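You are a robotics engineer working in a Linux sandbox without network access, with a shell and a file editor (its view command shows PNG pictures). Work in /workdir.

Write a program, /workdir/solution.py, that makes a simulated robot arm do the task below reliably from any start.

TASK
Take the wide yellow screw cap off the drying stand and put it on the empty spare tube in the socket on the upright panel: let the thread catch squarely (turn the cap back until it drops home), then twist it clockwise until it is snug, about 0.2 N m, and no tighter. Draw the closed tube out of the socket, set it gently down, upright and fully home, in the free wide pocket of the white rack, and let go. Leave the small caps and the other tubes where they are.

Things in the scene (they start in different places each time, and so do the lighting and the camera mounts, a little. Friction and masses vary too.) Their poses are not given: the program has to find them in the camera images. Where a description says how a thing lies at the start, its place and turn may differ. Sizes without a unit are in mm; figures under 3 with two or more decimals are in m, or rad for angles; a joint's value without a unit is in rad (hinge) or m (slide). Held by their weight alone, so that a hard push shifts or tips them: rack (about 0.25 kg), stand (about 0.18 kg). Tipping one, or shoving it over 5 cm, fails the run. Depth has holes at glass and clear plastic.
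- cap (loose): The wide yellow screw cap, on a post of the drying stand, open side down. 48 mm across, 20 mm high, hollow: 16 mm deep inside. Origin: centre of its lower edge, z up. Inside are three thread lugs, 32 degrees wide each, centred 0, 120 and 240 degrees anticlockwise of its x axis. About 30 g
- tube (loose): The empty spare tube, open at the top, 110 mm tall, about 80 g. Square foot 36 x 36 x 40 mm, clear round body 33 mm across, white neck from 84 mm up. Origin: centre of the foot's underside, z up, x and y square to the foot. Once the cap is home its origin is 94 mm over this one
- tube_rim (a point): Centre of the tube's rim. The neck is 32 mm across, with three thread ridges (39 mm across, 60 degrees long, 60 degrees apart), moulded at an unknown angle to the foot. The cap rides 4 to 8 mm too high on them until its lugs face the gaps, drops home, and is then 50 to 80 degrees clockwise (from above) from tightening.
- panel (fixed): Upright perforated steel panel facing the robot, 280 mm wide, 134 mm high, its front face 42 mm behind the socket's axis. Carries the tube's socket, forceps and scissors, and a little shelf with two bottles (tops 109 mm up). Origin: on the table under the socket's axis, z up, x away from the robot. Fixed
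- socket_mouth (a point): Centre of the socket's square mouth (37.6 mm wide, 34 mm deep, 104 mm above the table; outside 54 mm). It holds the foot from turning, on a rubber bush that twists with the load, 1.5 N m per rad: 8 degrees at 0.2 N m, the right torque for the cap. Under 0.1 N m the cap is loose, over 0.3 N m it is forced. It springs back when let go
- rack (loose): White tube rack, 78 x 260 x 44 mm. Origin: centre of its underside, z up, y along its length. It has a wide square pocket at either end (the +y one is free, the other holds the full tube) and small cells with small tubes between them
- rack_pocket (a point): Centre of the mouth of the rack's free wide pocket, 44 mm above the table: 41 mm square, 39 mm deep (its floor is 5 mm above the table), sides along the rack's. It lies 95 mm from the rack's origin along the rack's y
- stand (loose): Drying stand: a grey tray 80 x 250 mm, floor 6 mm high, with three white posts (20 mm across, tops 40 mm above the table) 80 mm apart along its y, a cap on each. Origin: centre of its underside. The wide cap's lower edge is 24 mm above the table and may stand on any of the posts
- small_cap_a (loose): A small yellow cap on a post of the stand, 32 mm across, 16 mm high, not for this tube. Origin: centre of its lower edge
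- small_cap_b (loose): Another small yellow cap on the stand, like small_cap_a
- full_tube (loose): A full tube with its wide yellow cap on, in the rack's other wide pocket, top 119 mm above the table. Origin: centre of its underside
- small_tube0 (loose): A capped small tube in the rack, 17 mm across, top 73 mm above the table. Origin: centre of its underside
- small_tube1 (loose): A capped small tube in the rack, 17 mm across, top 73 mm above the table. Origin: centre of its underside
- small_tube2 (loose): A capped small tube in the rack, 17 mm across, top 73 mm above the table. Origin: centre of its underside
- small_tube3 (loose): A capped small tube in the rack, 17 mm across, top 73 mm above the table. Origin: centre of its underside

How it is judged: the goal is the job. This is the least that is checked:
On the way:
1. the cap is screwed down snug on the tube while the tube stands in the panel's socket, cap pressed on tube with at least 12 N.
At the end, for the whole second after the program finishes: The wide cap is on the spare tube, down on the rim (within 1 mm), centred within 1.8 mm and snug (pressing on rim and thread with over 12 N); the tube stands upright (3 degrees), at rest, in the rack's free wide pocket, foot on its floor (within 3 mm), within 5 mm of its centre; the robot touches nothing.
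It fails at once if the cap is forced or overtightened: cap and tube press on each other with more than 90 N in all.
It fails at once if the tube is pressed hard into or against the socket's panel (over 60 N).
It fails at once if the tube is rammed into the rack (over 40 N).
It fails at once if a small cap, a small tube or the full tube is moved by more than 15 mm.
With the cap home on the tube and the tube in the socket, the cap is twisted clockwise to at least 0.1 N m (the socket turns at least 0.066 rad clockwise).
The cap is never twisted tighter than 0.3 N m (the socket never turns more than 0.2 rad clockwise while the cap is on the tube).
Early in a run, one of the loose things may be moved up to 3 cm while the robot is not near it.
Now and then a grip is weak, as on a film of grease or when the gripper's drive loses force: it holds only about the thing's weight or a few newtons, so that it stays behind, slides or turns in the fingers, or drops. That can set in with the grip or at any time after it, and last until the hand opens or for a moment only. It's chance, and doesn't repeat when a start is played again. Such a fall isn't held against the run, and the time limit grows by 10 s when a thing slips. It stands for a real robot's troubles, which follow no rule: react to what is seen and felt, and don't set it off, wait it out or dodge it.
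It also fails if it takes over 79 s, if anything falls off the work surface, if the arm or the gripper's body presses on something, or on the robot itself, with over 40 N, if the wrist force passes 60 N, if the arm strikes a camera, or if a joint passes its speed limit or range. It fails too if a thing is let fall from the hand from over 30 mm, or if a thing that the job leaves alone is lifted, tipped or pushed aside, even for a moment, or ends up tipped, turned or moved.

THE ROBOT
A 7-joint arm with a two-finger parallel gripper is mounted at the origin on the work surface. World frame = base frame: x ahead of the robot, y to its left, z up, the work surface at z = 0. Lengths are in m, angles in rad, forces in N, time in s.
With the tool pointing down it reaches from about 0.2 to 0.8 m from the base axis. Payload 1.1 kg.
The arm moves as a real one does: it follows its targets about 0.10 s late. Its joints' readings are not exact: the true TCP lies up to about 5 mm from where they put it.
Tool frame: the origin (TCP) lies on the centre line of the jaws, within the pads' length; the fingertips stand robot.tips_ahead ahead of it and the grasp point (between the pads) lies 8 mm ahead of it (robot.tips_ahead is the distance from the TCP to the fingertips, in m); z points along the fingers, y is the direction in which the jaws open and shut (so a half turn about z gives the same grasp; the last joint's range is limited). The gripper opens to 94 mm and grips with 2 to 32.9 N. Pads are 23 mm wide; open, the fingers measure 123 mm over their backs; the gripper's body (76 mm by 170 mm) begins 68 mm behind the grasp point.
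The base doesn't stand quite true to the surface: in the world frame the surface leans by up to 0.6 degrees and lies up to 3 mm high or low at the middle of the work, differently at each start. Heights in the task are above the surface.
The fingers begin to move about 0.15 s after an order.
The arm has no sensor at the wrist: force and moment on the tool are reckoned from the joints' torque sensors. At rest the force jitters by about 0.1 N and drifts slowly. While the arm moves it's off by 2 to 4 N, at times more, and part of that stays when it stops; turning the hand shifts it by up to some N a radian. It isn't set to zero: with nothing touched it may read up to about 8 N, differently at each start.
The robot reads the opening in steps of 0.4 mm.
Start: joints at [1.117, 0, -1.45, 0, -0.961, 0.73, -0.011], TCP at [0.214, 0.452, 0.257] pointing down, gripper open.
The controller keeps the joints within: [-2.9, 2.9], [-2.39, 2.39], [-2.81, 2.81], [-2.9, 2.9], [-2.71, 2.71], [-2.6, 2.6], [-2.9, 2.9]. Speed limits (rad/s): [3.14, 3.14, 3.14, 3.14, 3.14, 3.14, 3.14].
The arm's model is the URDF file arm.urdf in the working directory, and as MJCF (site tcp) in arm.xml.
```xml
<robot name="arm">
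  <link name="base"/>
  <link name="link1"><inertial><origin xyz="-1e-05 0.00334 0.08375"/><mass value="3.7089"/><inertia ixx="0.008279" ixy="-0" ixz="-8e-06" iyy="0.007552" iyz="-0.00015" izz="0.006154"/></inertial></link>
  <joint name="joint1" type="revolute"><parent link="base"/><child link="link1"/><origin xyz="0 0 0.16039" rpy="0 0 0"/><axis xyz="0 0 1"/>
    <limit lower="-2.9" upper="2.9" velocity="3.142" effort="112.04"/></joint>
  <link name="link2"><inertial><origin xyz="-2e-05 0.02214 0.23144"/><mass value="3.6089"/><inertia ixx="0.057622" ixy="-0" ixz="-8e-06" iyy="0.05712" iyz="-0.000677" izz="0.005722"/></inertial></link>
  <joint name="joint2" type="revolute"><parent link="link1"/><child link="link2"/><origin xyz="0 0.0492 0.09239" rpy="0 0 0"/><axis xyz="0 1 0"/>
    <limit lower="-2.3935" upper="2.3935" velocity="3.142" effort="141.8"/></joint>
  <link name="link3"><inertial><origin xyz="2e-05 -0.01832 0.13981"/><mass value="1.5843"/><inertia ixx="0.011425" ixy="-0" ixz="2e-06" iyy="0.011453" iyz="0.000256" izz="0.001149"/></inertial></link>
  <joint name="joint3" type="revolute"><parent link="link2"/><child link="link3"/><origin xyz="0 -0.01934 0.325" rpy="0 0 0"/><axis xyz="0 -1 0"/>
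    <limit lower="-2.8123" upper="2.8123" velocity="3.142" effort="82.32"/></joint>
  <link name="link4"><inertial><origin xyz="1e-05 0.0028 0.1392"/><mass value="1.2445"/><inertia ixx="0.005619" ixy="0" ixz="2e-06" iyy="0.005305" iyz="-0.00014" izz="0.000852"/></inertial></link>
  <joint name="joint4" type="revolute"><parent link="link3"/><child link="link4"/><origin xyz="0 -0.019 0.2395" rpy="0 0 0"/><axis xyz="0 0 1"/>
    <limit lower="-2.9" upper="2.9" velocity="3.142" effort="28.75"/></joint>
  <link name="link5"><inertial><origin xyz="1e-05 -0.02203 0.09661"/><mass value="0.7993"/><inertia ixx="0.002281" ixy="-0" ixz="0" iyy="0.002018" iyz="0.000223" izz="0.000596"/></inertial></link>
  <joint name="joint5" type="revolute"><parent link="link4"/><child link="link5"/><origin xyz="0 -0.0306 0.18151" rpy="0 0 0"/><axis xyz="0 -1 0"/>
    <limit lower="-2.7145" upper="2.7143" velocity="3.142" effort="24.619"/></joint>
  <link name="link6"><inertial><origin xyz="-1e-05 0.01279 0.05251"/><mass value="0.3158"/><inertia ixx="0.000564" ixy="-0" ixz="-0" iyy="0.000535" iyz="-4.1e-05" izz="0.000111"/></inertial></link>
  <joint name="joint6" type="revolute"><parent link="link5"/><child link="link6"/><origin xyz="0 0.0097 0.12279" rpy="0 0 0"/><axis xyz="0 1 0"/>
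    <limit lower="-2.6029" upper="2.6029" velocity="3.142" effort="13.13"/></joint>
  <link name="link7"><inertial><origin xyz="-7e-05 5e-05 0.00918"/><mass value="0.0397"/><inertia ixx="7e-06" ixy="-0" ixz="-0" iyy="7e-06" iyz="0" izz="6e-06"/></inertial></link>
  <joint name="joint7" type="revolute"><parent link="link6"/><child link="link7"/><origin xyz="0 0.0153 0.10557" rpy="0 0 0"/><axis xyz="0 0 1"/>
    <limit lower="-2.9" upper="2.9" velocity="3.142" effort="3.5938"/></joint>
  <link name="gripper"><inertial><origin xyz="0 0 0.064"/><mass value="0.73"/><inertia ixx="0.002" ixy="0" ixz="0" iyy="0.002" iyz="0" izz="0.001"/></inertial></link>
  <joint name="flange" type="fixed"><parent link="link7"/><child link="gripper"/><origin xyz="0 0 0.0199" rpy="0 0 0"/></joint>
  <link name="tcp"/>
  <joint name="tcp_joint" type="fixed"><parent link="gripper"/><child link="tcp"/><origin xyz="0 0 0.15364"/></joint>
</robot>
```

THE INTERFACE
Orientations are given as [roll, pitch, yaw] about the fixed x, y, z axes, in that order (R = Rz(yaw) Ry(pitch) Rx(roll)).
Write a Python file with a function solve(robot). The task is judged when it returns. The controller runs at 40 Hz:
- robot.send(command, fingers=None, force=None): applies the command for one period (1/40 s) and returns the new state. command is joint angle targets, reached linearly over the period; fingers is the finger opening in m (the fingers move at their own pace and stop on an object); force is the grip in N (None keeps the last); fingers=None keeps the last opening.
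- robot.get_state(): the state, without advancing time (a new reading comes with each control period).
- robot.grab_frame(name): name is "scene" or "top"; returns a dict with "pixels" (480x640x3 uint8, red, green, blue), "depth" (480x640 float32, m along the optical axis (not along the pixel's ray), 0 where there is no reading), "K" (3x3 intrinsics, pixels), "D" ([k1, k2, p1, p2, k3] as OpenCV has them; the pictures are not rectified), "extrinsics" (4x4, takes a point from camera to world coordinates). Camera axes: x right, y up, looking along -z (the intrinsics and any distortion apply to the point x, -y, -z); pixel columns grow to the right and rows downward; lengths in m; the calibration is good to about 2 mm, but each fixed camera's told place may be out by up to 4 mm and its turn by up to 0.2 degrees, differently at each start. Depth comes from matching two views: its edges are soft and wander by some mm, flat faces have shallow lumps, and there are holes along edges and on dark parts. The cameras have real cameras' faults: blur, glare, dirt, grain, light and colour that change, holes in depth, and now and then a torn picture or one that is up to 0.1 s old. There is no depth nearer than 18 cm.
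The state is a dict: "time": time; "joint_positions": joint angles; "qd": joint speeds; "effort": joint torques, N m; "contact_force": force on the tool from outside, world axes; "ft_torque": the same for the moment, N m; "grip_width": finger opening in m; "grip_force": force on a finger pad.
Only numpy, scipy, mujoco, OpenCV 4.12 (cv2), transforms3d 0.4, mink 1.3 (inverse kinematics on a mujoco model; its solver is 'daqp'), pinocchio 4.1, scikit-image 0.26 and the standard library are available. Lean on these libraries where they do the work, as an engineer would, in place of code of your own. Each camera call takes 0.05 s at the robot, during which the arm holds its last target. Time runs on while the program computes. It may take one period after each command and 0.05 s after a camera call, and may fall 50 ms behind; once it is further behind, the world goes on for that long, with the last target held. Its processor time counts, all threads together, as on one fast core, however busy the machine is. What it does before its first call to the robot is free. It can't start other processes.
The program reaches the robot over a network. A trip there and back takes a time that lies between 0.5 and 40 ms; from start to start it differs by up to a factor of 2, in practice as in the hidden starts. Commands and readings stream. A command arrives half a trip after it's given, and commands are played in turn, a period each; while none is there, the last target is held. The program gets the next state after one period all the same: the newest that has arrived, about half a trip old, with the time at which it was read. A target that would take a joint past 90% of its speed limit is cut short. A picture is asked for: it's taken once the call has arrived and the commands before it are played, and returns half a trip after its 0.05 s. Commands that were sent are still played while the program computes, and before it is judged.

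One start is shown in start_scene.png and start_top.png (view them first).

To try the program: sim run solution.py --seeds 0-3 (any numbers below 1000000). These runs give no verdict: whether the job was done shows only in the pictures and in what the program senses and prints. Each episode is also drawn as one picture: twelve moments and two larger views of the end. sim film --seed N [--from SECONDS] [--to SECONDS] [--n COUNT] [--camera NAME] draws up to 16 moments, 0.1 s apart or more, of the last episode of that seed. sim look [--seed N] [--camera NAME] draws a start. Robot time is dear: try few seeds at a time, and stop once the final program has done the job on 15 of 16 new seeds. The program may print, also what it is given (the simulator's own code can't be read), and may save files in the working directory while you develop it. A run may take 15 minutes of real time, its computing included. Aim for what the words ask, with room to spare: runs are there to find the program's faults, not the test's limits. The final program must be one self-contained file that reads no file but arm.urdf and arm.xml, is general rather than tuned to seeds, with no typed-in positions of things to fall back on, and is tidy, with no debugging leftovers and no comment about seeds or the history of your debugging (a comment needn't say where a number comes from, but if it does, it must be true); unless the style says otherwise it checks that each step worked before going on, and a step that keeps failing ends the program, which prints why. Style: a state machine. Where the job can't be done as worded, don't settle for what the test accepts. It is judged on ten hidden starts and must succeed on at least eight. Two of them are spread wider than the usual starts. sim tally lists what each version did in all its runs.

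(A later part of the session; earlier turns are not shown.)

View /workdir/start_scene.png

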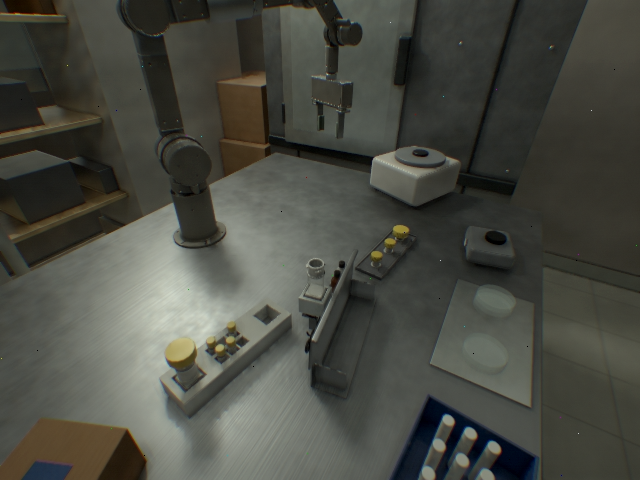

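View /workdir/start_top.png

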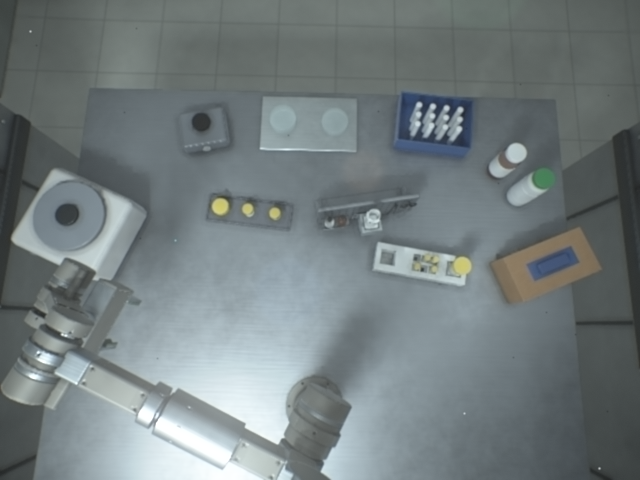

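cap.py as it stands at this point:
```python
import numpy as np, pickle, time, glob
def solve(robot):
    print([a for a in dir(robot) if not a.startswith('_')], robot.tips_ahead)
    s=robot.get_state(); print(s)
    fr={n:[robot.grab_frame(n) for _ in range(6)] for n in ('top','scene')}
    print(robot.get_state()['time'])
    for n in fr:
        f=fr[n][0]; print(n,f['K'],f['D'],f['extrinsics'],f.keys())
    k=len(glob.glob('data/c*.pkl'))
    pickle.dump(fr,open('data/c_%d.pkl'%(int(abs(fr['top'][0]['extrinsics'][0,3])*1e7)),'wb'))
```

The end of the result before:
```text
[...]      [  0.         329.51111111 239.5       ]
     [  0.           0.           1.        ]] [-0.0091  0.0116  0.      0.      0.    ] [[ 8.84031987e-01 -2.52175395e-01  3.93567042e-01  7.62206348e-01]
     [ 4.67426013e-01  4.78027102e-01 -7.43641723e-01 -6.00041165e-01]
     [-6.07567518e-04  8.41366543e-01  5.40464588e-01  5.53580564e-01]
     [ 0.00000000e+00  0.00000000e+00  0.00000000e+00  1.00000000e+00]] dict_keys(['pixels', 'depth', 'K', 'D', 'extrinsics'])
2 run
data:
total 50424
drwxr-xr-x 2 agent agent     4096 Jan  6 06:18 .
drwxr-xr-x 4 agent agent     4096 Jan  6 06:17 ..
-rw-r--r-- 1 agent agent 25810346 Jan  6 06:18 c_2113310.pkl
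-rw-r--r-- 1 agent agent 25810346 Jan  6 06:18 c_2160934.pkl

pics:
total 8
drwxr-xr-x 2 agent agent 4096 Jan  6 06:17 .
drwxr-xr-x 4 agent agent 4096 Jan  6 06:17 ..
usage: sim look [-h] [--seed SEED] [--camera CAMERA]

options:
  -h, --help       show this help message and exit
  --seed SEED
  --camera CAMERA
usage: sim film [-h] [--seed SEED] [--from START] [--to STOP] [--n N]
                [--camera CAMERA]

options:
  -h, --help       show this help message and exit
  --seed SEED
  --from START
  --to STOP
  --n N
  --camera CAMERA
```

```bash
cd /workdir; mv data/c_2160934.pkl data/s0.pkl; mv data/c_2113310.pkl data/s1.pkl; sed -i '/print/d' cap.py; sed -i '/for n in fr:/d' cap.py; cat cap.py; for s in 2 3 4 5 6 7 8 9 10 11; do sim run cap.py --seeds $s >/dev/null; mv data/c_*.pkl data/s$s.pkl; done; ls data pics
cat > v.py <<'E'
import numpy as np,pickle,cv2
ims=[];ims2=[]
for s in range(12):
    fr=pickle.load(open(f'data/s{s}.pkl','rb'))
    ims.append(cv2.resize(fr['top'][0]['pixels'][130:370,140:540],None,fx=1.3,fy=1.3))
    ims2.append(cv2.resize(fr['scene'][0]['pixels'][180:460,100:500],None,fx=1.3,fy=1.3))
for n,I in (('a',ims),('b',ims2)):
    cv2.imwrite(f'{n}.png',np.vstack([np.hstack(I[i*3:i*3+3]) for i in range(4)])[...,::-1])
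E
python v.py
```

View /workdir/a.png

View /workdir/b.png

```text
import numpy as np, pickle, time, glob
def solve(robot):
    fr={n:[robot.grab_frame(n) for _ in range(6)] for n in ('top','scene')}
    k=len(glob.glob('data/c*.pkl'))
    pickle.dump(fr,open('data/c_%d.pkl'%(int(abs(fr['top'][0]['extrinsics'][0,3])*1e7)),'wb'))
data:
s0.pkl
s1.pkl
s10.pkl
s11.pkl
s2.pkl
s3.pkl
s4.pkl
s5.pkl
s6.pkl
s7.pkl
s8.pkl
s9.pkl

pics:
```

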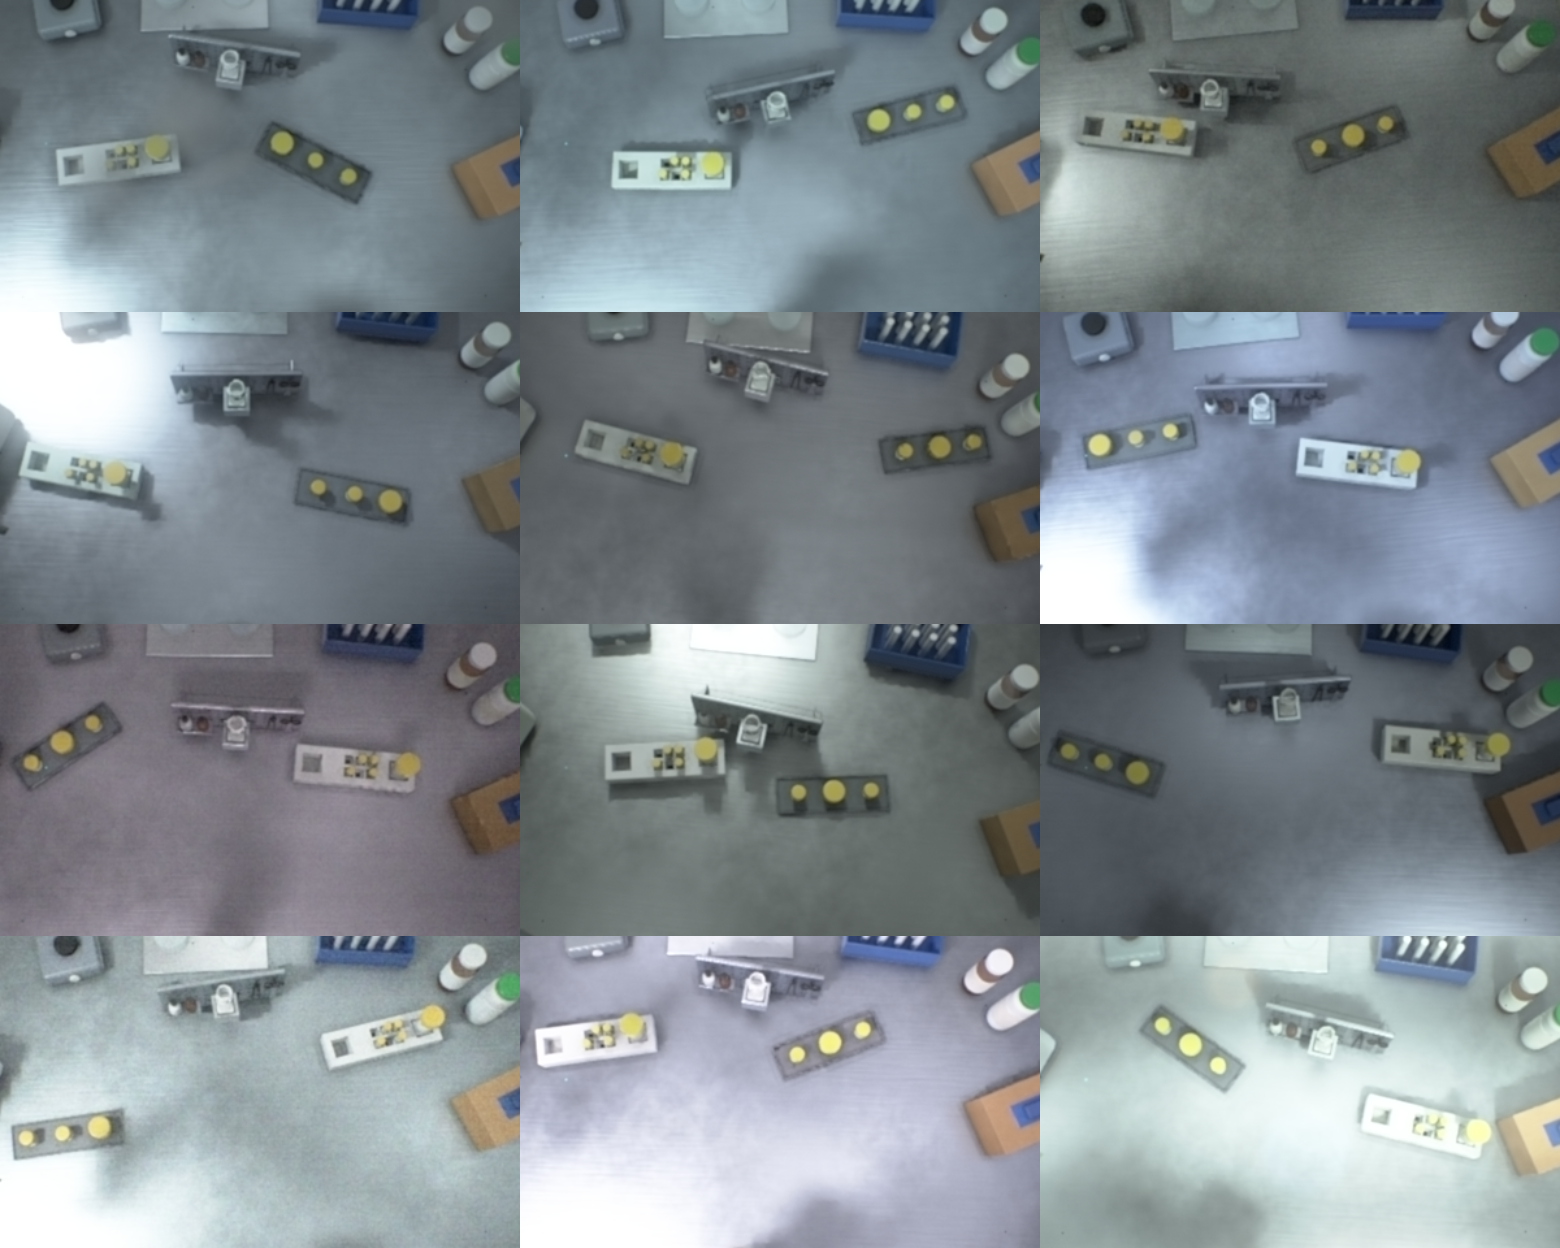

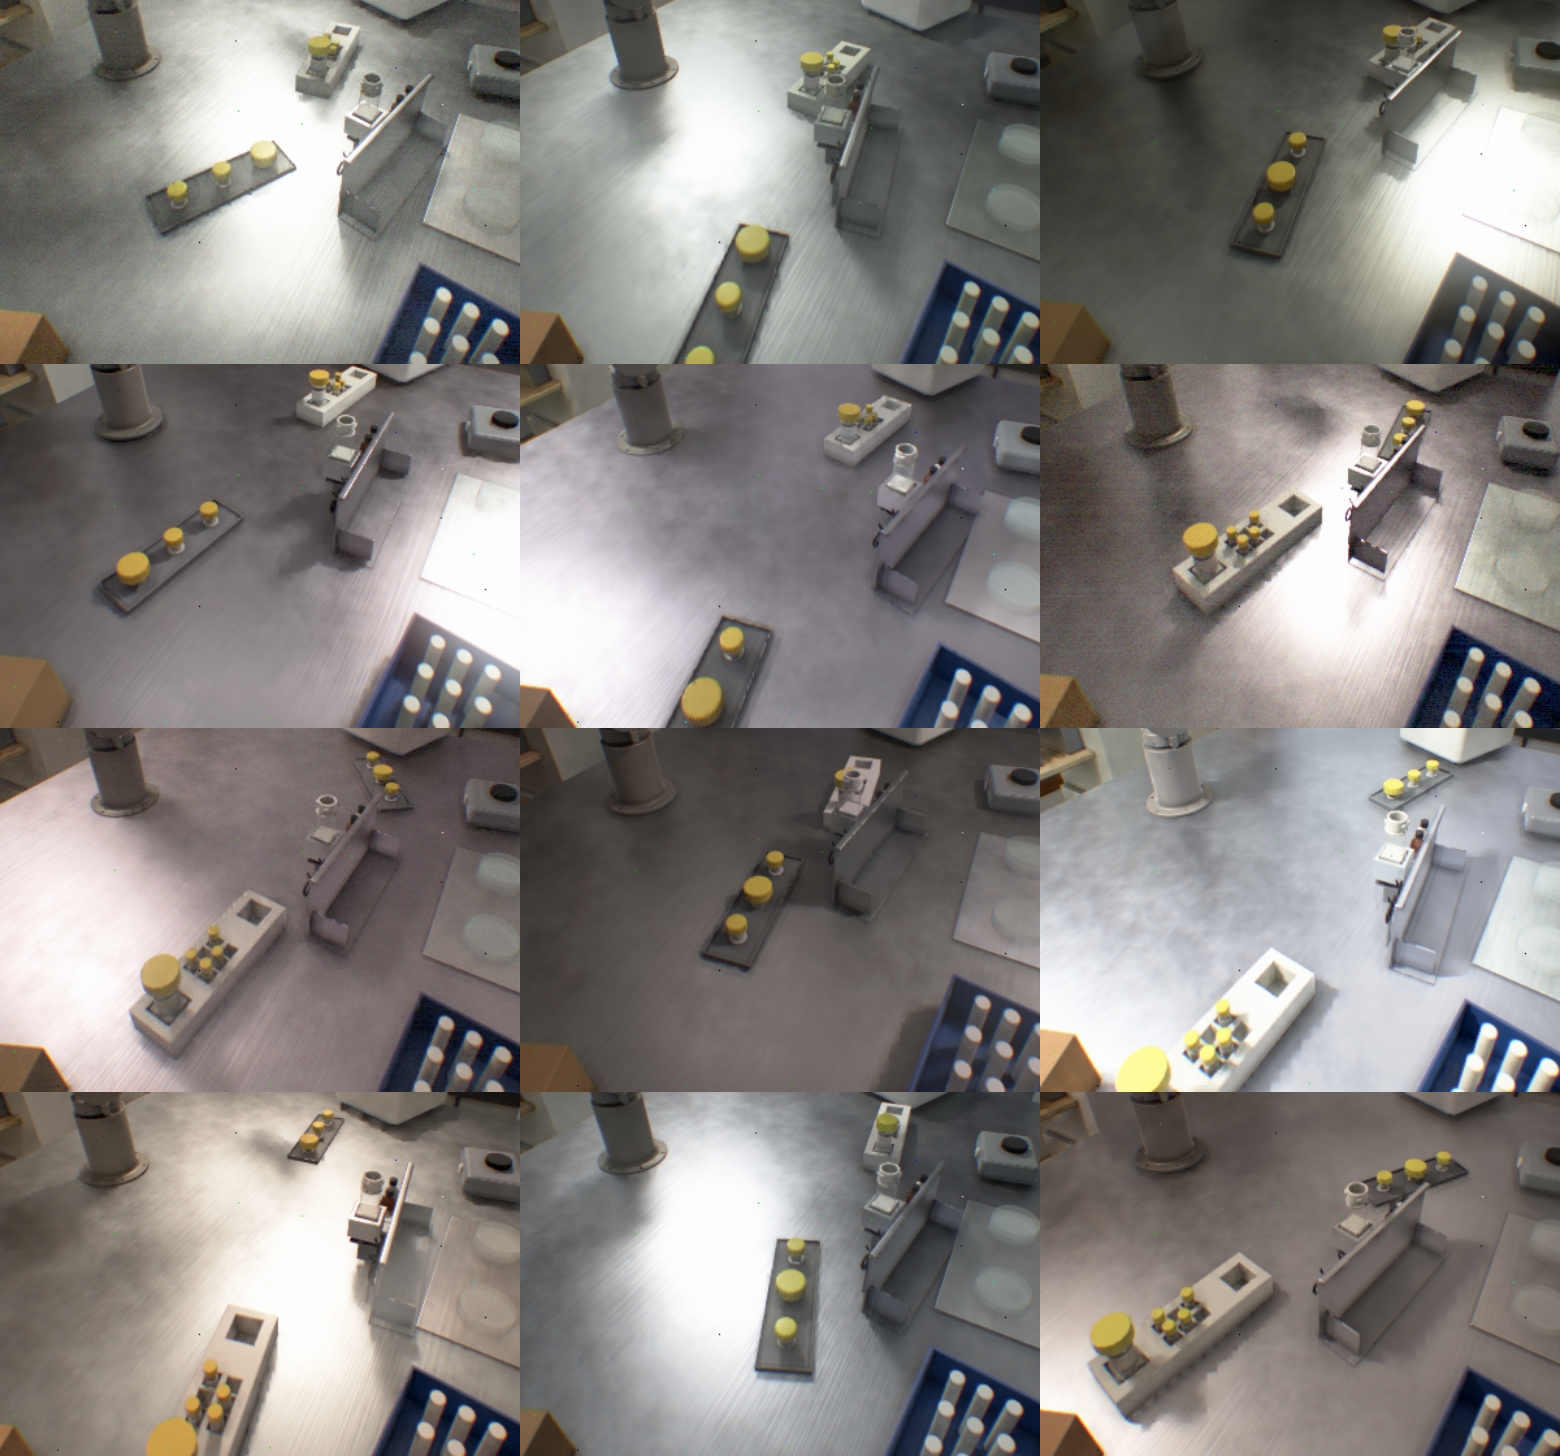

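```bash
cd /workdir; cat > v2.py <<'E'
import numpy as np,pickle,cv2
def cloud(f,d):
    u,v=np.meshgrid(np.arange(640),np.arange(480))
    n=cv2.undistortPoints(np.stack([u,v],-1).reshape(-1,1,2).astype(np.float64),f['K'],f['D']).reshape(480,640,2)
    r=np.dstack([n[...,0],-n[...,1],-np.ones((480,640))])
    E=f['extrinsics']
    return (r*d[...,None])@E[:3,:3].T+E[:3,3]
if __name__=='__main__':
  rows=[]
  for s in (0,3,9,11):
    fr=pickle.load(open(f'data/s{s}.pkl','rb'))
    row=[]
    for n,sl in (('top',np.s_[130:330,160:540]),('scene',np.s_[200:400,130:510])):
        D=np.array([f['depth'] for f in fr[n]]);D[D==0]=np.nan
        d=np.nanmedian(D,0)
        P=cloud(fr[n][0],d)
        z=P[...,2]
        print(s,n,'temporal sd',np.nanmedian(np.nanstd(D,0)[sl]),'z med',np.nanmedian(z[sl]),'mad',np.nanmedian(abs(z[sl]-np.nanmedian(z[sl]))))
        im=cv2.applyColorMap(np.nan_to_num(np.clip((z+.01)/.2*255,0,255)).astype(np.uint8),cv2.COLORMAP_TURBO);im[np.isnan(z)]=0
        row.append(cv2.resize(im[sl],None,fx=2,fy=2,interpolation=0))
    rows.append(np.hstack(row))
  cv2.imwrite('a.png',np.vstack(rows))
  rows=[]
  for s in range(12):
    fr=pickle.load(open(f'data/s{s}.pkl','rb'));row=[]
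    for n in ('top','scene'):
        im=np.mean([f['pixels'] for f in fr[n]],0).astype(np.uint8)
        P=cloud(fr['top'][0],fr['top'][0]['depth'])
        m=(P[...,2]>.09)&(P[...,2]<.125)&(P[...,0]>.42)&(P[...,0]<.62)&(abs(P[...,1])<.16)
        c=np.median(P[m],0);c[2]=.13
        f=fr[n][0];E=f['extrinsics'];p=E[:3,:3].T@(c-E[:3,3]);uv=f['K']@np.array([p[0],-p[1],-p[2]]);u,v=(uv[:2]/uv[2]).astype(int)
        row.append(cv2.resize(im[v-33:v+33,u-33:u+33,::-1],None,fx=6,fy=6,interpolation=cv2.INTER_CUBIC))
    rows.append(np.hstack(row))
  cv2.imwrite('b.png',np.vstack([np.hstack(rows[i*2:i*2+2]) for i in range(4)]))
E
python v2.py 2>/dev/null
```

View /workdir/a.png

View /workdir/b.png

```text
0 top temporal sd 0.0023888822 z med 0.006288123184875705 mad 0.002942949025368069
0 scene temporal sd 0.0014234129 z med 0.009086183923752988 mad 0.0024649420858100513
3 top temporal sd 0.002445587 z med 0.0014239383607501654 mad 0.0024768183725443205
3 scene temporal sd 0.0014296556 z med -0.0015252037511035987 mad 0.003336490746426335
9 top temporal sd 0.0024666784 z med 0.0019342263910524515 mad 0.0024383565013590403
9 scene temporal sd 0.0014824974 z med -0.000780773569143467 mad 0.0015720024525210374
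11 top temporal sd 0.002506072 z med 0.0009874531705038603 mad 0.0023229677028759887
11 scene temporal sd 0.0014505901 z med -0.003923216556509235 mad 0.001953364296089777
```

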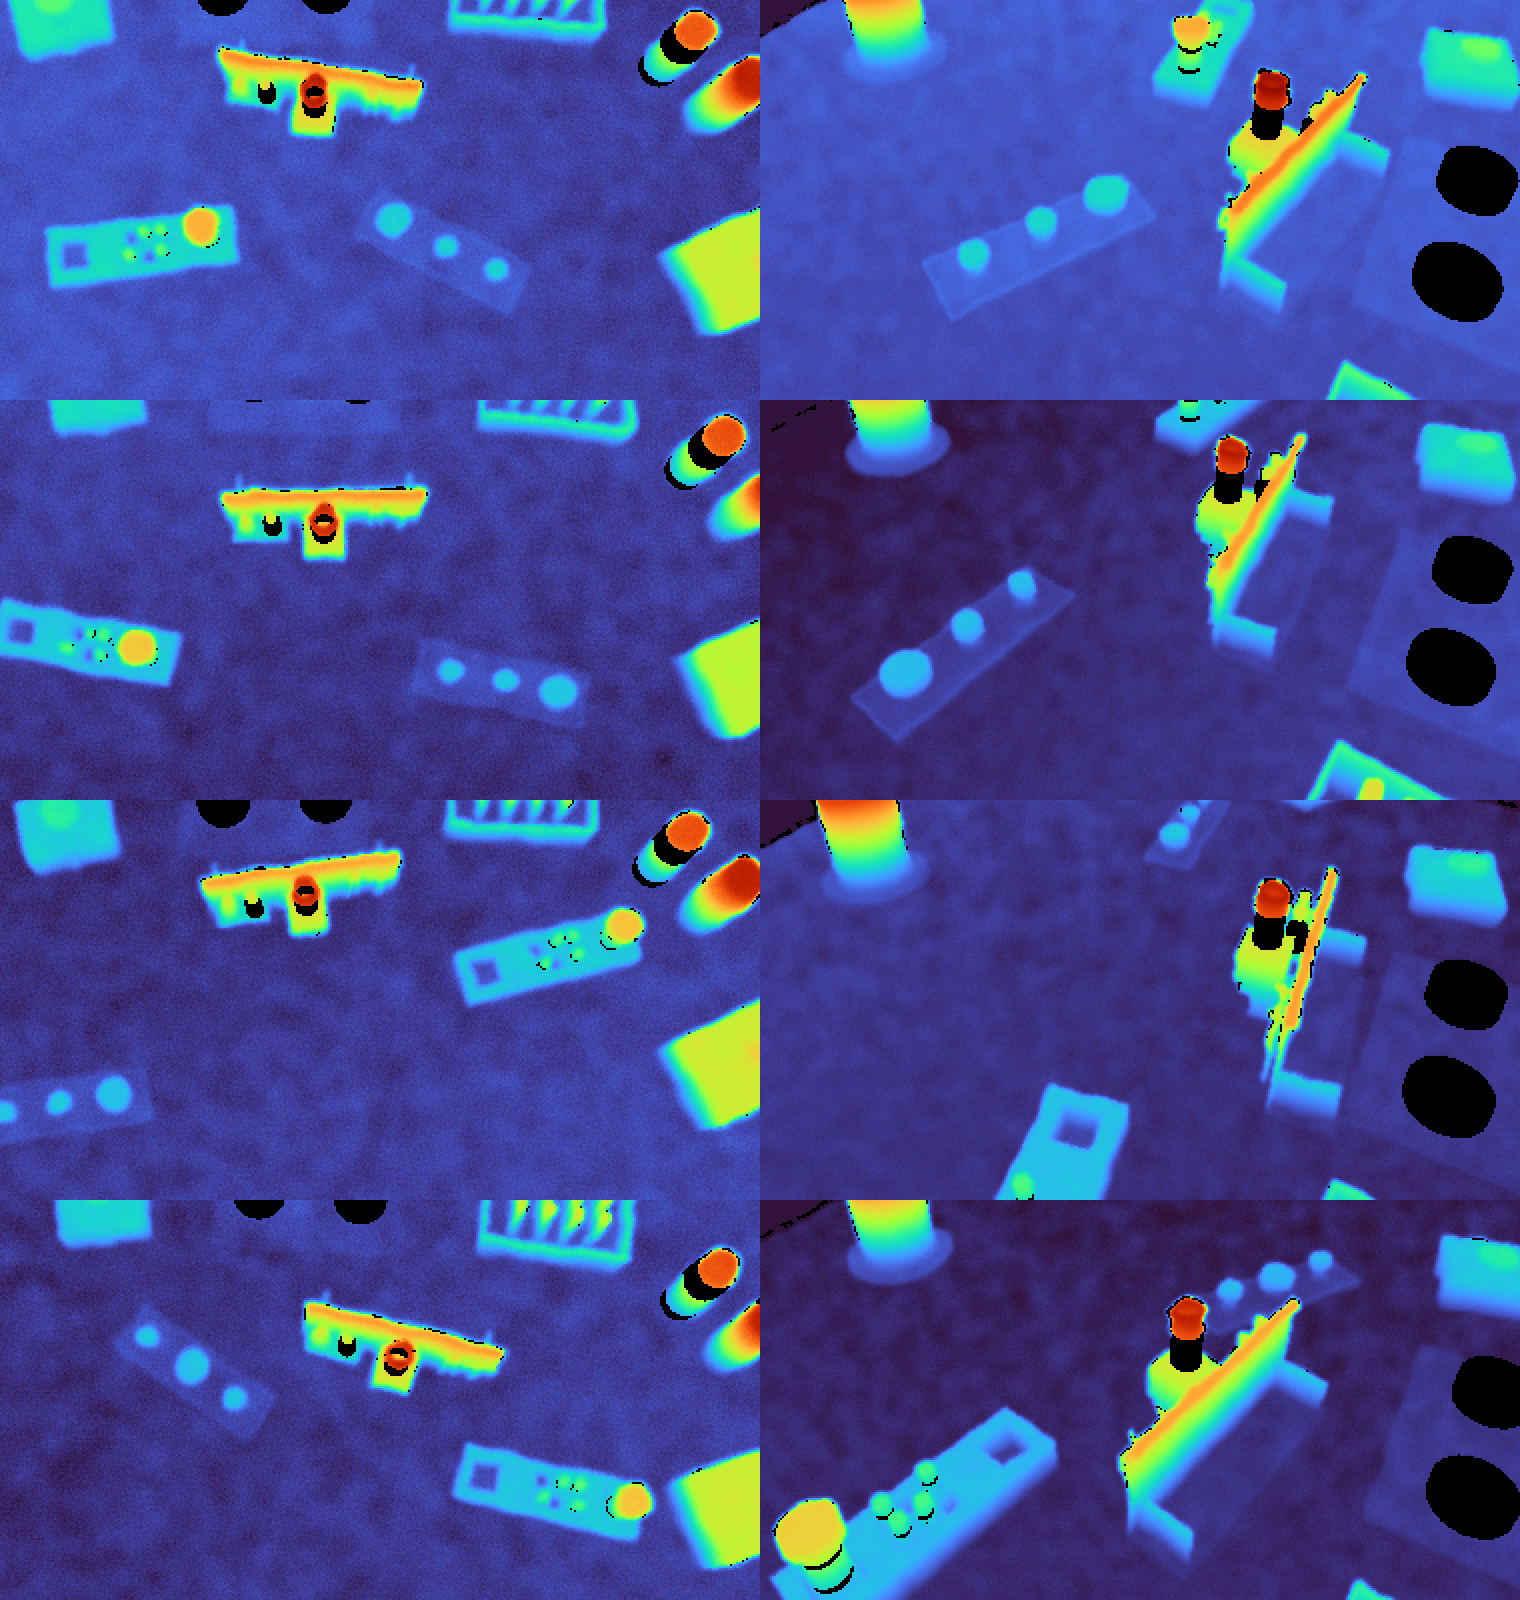

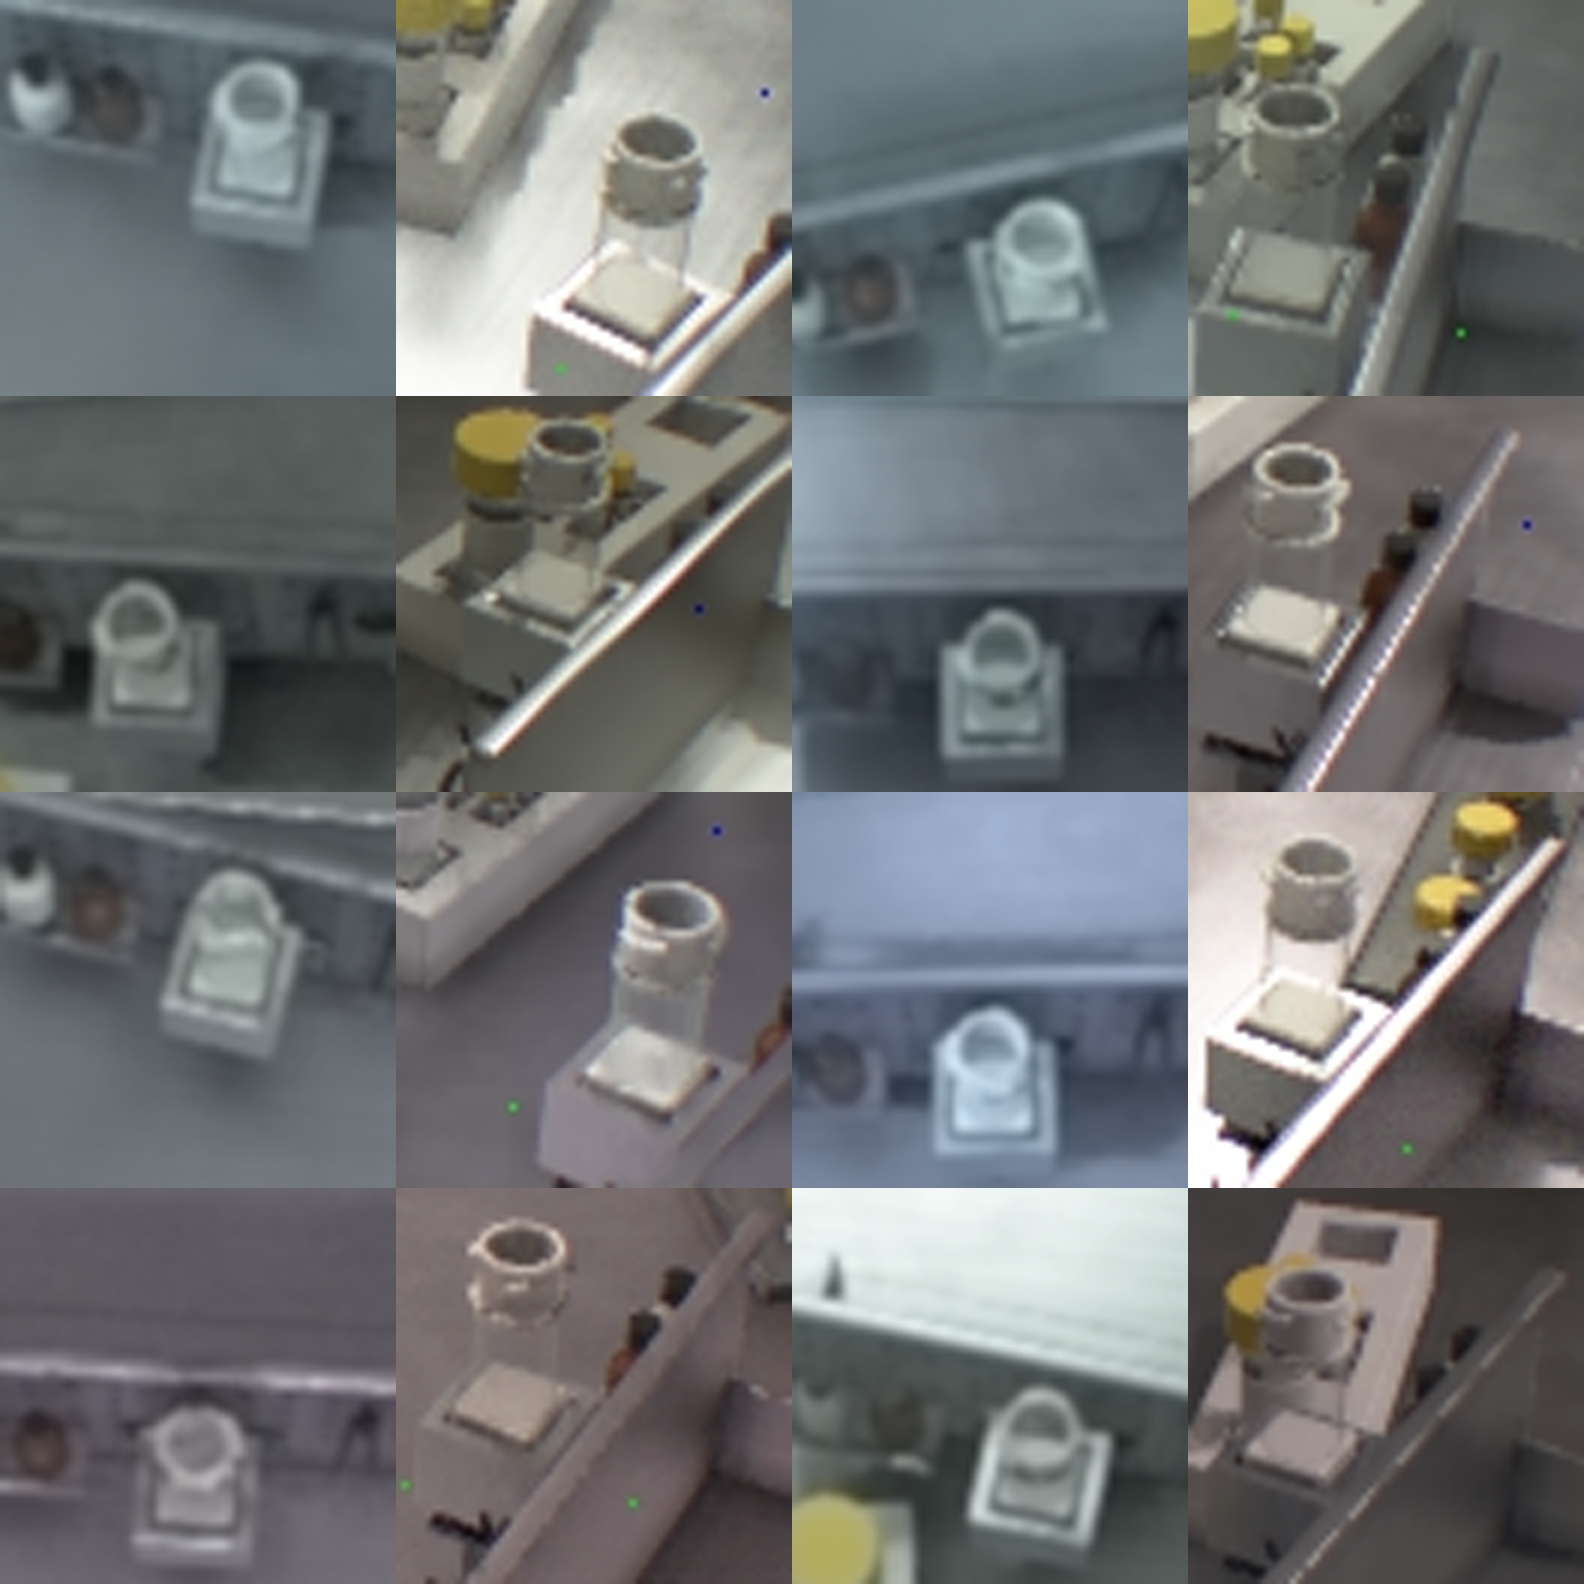

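```bash
cd /workdir; cat > per.py <<'E'
import numpy as np, cv2
from scipy import ndimage, optimize

def rot2(a):
    return np.array([[np.cos(a), -np.sin(a)], [np.sin(a), np.cos(a)]])

class Camera:
    def __init__(self, frame):
        self.K, self.D = np.asarray(frame["K"], float), np.asarray(frame["D"], float)
        pose = np.asarray(frame["extrinsics"], float)
        self.R, self.origin = pose[:3, :3] * [1, -1, -1], pose[:3, 3]
        rows, cols = frame["depth"].shape
        mx, my = cv2.initInverseRectificationMap(self.K, self.D, np.eye(3), np.eye(3), (cols, rows), cv2.CV_32FC1)
        self.rays = (np.dstack([mx, my, np.ones_like(mx)]) @ self.R.T).astype(np.float32)
        self.table = None
    def project(self, pts):
        pts = np.asarray(pts, float)
        loc = (pts.reshape(-1, 3) - self.origin) @ self.R
        return cv2.projectPoints(loc, np.zeros(3), np.zeros(3), self.K, self.D)[0].reshape(pts.shape[:-1] + (2,))
    def lift(self, xy, h):
        xy = np.asarray(xy, float)
        z = xy @ self.table[:2] + self.table[2] + h
        return np.concatenate([xy, z[..., None]], -1)

class View:
    def __init__(self, cam, frames):
        self.cam = cam
        self.rgb = np.median([f["pixels"] for f in frames], 0).astype(np.float32)
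        d = np.array([f["depth"] for f in frames])
        n = (d > 0).sum(0)
        self.valid = n > len(frames) / 2
        self.depth = d.sum(0) / np.maximum(n, 1)
        self.pts = cam.rays * self.depth[..., None] + cam.origin
        x, y, z = self.pts.transpose(2, 0, 1)
        self.work = self.valid & (x > .15) & (x < .7) & (abs(y) < .55)
        if cam.table is None:
            p = self.pts[self.work & (abs(z) < .02)][::7]
            A = np.c_[p[:, :2], np.ones(len(p))]
            keep = np.ones(len(p), bool)
            for tol in (.008, .005, .004, .004):
                cam.table = np.linalg.lstsq(A[keep], p[keep, 2], rcond=None)[0]
                keep = abs(A @ cam.table - p[:, 2]) < tol
        self.h = np.where(self.valid, z - cam.table[0] * x - cam.table[1] * y - cam.table[2], np.nan)
        r, g, b = self.rgb.transpose(2, 0, 1)
        self.yellow = (np.minimum(r, g) - b) / (np.maximum(r, g) + 10)
E
cat > t1.py <<'E'
import pickle,time
from per import *
ims=[]
for s in range(12):
    fr=pickle.load(open(f'data/s{s}.pkl','rb'))
    out={}
    for n in fr:
        t=time.process_time();c=Camera(fr[n][0]);v=View(c,fr[n]);t=time.process_time()-t
        assert np.abs(c.project(v.pts[300,100])-[100,300]).max()<.05
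        m=v.work&(v.yellow>.25)
        lab,k=ndimage.label(m)
        L=[]
        for i in range(1,k+1):
            q=lab==i
            if q.sum()>50:
                h=np.nanpercentile(v.h[q],70); qq=q&(v.h>h-.005)
                L.append((v.pts[qq][:,:2].mean(0)*1e3).round(1).tolist()+[round(h*1e3,1),int(q.sum())])
        q=v.work&(v.h>.165)&(v.h<.19)&(abs(v.pts[...,1])<.2)&(v.pts[...,0]>.35)
        print(s,n,'%.2f'%t,(c.table*1e3).round(1),round(1e3*(c.table@[.45,0,1]),1),'neck',(v.pts[q].mean(0)*1e3).round(1),sorted(L,key=lambda a:a[1]))
        if s in(0,3,9):
            ims.append(cv2.applyColorMap(np.nan_to_num(np.clip((v.h+.01)/.02*255,0,255)).astype(np.uint8),cv2.COLORMAP_TURBO))
cv2.imwrite('a.png',np.vstack([np.hstack(ims[i*2:i*2+2]) for i in range(3)]))
E
python t1.py | sed 's/np.float64//g'
```

View /workdir/a.png

```text
0 top 0.43 [0.5 6.9 5.5] 5.8 neck [615.9 -17.8 173.5] [[394.2, -264.3, (44.0), 53], [429.3, -196.4, (43.8), 52], [469.6, -125.8, (42.4), 181], [448.4, 137.7, (120.3), 77]]
0 scene 0.39 [-3.1  8.2 10.1] 8.7 neck [611.2 -23.  179.1] [[404.6, -506.9, (38.5), 64], [393.1, -272.3, (42.0), 183], [428.9, -201.7, (42.8), 152], [467.6, -144.0, (43.2), 114], [452.4, 125.3, (117.2), 255]]
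1 top 0.33 [-9.   3.2  1.7] -2.4 neck [527.4 -57.2 164. ] [[512.8, -290.1, (44.2), 147], [416.4, 78.0, (118.7), 154]]
1 scene 0.31 [-7.2  1.8  2. ] -1.2 neck [533.1 -65.5 169.7] [[554.4, -455.9, (44.1), 498], [536.1, -379.4, (43.6), 342], [519.5, -299.9, (43.9), 580], [423.9, 65.9, (117.6), 211], [437.5, 140.2, (69.3), 67]]
2 top 0.27 [ 4.8  7.1 -2.4] -0.3 neck [571.7  92.3 168.3] [[493.2, -274.0, (41.4), 131], [473.6, -199.4, (42.3), 312], [457.6, -118.1, (42.6), 135], [510.2, 188.9, (117.4), 241]]
2 scene 0.25 [ 2.3 11.1 -2.3] -1.2 neck [566.6  95.9 172.2] [[387.4, -534.9, (100.0), 2948], [488.9, -276.2, (42.9), 245], [471.0, -199.5, (43.3), 450], [452.1, -120.0, (43.3), 153], [504.9, 182.7, (118.7), 122]]
3 top 0.26 [10.3  0.7 -4.3] 0.4 neck [559.9   1.1 168. ] [[354.5, -330.5, (44.5), 213], [369.2, -256.2, (44.6), 62], [381.8, -177.9, (44.3), 53]]
3 scene 0.29 [11.4  2.  -7.8] -2.6 neck [558.5   4.2 170.4] [[359.8, -335.1, (44.5), 492], [372.7, -257.0, (44.3), 176], [385.8, -178.7, (43.4), 146], [395.1, 244.5, (115.1), 138], [416.1, 326.5, (69.4), 58]]
4 top 0.31 [-7.  -1.9  5.8] 2.6 neck [622.4  -4.6 169.2] [[551.2, -488.9, (41.1), 110], [533.4, -410.9, (45.6), 275], [514.5, -337.3, (41.9), 91], [444.6, 170.4, (117.9), 218]]
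4 scene 0.30 [-7.3 -0.4 10.6] 7.3 neck [ 6.271e+02 -3.000e-01  1.776e+02] [[537.2, -414.4, (43.3), 892], [520.9, -338.2, (44.2), 292], [450.8, 163.9, (116.2), 168]]
5 top 0.37 [-0.3  8.7 -0.5] -0.6 neck [540.3  -2.3 166.9] [[404.7, -291.1, (118.7), 164], [527.4, 361.3, (42.1), 127]]
5 scene 0.32 [-1.7  7.7 -1.3] -2.1 neck [546.6  -2.9 169. ] [[429.6, -544.1, (46.7), 74], [429.4, -544.0, (75.6), 57], [389.0, -536.1, (100.3), 1419], [423.4, -529.2, (44.1), 79], [410.6, -295.4, (118.8), 492], [436.1, -237.2, (70.1), 76], [408.1, -229.9, (70.9), 60], [440.7, -214.2, (69.3), 67], [545.2, 186.2, (45.0), 51], [531.0, 325.7, (41.4), 228]]
6 top 0.26 [-7.1 -1.6  2.2] -1.0 neck [534.7 -24.6 166.2] [[470.2, -380.1, (118.9), 181], [572.8, 295.5, (40.5), 59], [526.9, 359.6, (43.9), 202], [482.5, 423.6, (44.5), 71]]
6 scene 0.29 [-5.4  1.9  8.6] 6.2 neck [541.2 -27.8 176.2] [[478.0, -382.5, (118.7), 618], [495.4, -323.0, (72.6), 80], [467.5, -320.6, (70.6), 68], [497.2, -298.1, (72.2), 64], [471.8, -273.1, (72.4), 59], [575.2, 287.0, (40.4), 70], [535.1, 352.1, (41.6), 147], [486.8, 417.9, (38.2), 57]]
7 top 0.34 [ 7.3  7.4 -0.5] 2.8 neck [527.9  10.  170.5] [[445.4, -252.3, (42.9), 113], [434.5, -173.3, (43.6), 308], [422.8, -98.5, (40.9), 108], [478.2, 105.6, (118.6), 211]]
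7 scene 0.29 [2.6 8.7 1.3] 2.5 neck [526.7  13.6 174.6] [[448.5, -255.2, (42.8), 222], [437.6, -175.6, (43.1), 393], [429.1, -98.4, (43.1), 144], [474.3, 92.3, (120.2), 52]]
8 top 0.30 [-2.4 -0.  -5.3] -6.4 neck [596.7 -51.2 160.6] [[518.8, -497.3, (119.8), 225], [452.2, 269.3, (44.1), 240], [474.1, 349.3, (42.3), 86], [494.1, 425.3, (44.8), 95]]
8 scene 0.27 [-0.7 -3.4 -3.9] -4.2 neck [591.7 -48.1 167.4] [[525.7, -498.1, (118.8), 1368], [540.6, -437.6, (72.2), 158], [513.7, -435.9, (71.3), 126], [542.6, -413.4, (71.8), 137], [517.4, -387.8, (71.5), 106], [456.2, 266.9, (42.7), 160], [478.3, 343.6, (39.4), 55], [498.3, 421.1, (39.3), 62]]
9 top 0.31 [-7.1 -3.9  4. ] 0.8 neck [625.3  -2.2 167.5] [[579.8, -443.8, (118.4), 205], [386.8, 282.4, (42.7), 164]]
9 scene 0.30 [-5.3 -0.2  0.8] -1.6 neck [624.3  -0.  169.3] [[403.6, -502.2, (43.9), 75], [578.0, -447.2, (119.9), 1372], [550.0, -389.4, (73.0), 129], [577.6, -383.5, (72.3), 143], [572.5, -360.2, (72.9), 112], [538.9, -342.8, (72.0), 107], [379.3, 283.4, (43.6), 139], [370.2, 366.0, (40.0), 54]]
10 top 0.29 [-7.2  6.4  2.4] -0.8 neck [627.7 -24.7 166.1] [[567.8, -267.5, (42.3), 69], [536.1, -196.7, (42.1), 221], [507.3, -120.2, (42.8), 62], [544.3, 235.1, (118.0), 190]]
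10 scene 0.29 [-3.6  4.5  3.7] 2.1 neck [630.9 -23.7 172.7] [[408.7, -501.8, (36.8), 51], [574.1, -268.1, (44.4), 237], [542.5, -193.7, (43.8), 423], [512.1, -120.7, (44.0), 149], [550.2, 234.1, (117.9), 192]]
11 top 0.31 [ 1.2 -4.4 -0.6] -0.1 neck [526.  -98.3 168.2] [[366.1, -423.7, (119.0), 130], [537.1, 194.4, (44.2), 127]]
11 scene 0.28 [ 2.6 -3.7 -6.1] -4.9 neck [538.9 -99.9 167.5] [[372.2, -427.9, (118.6), 798], [393.8, -369.8, (71.1), 111], [368.3, -364.5, (70.0), 94], [400.2, -344.9, (72.5), 96], [377.4, -317.9, (70.7), 83], [497.5, 126.2, (43.4), 112], [540.9, 190.8, (42.0), 221], [582.1, 260.9, (41.6), 95]]
```

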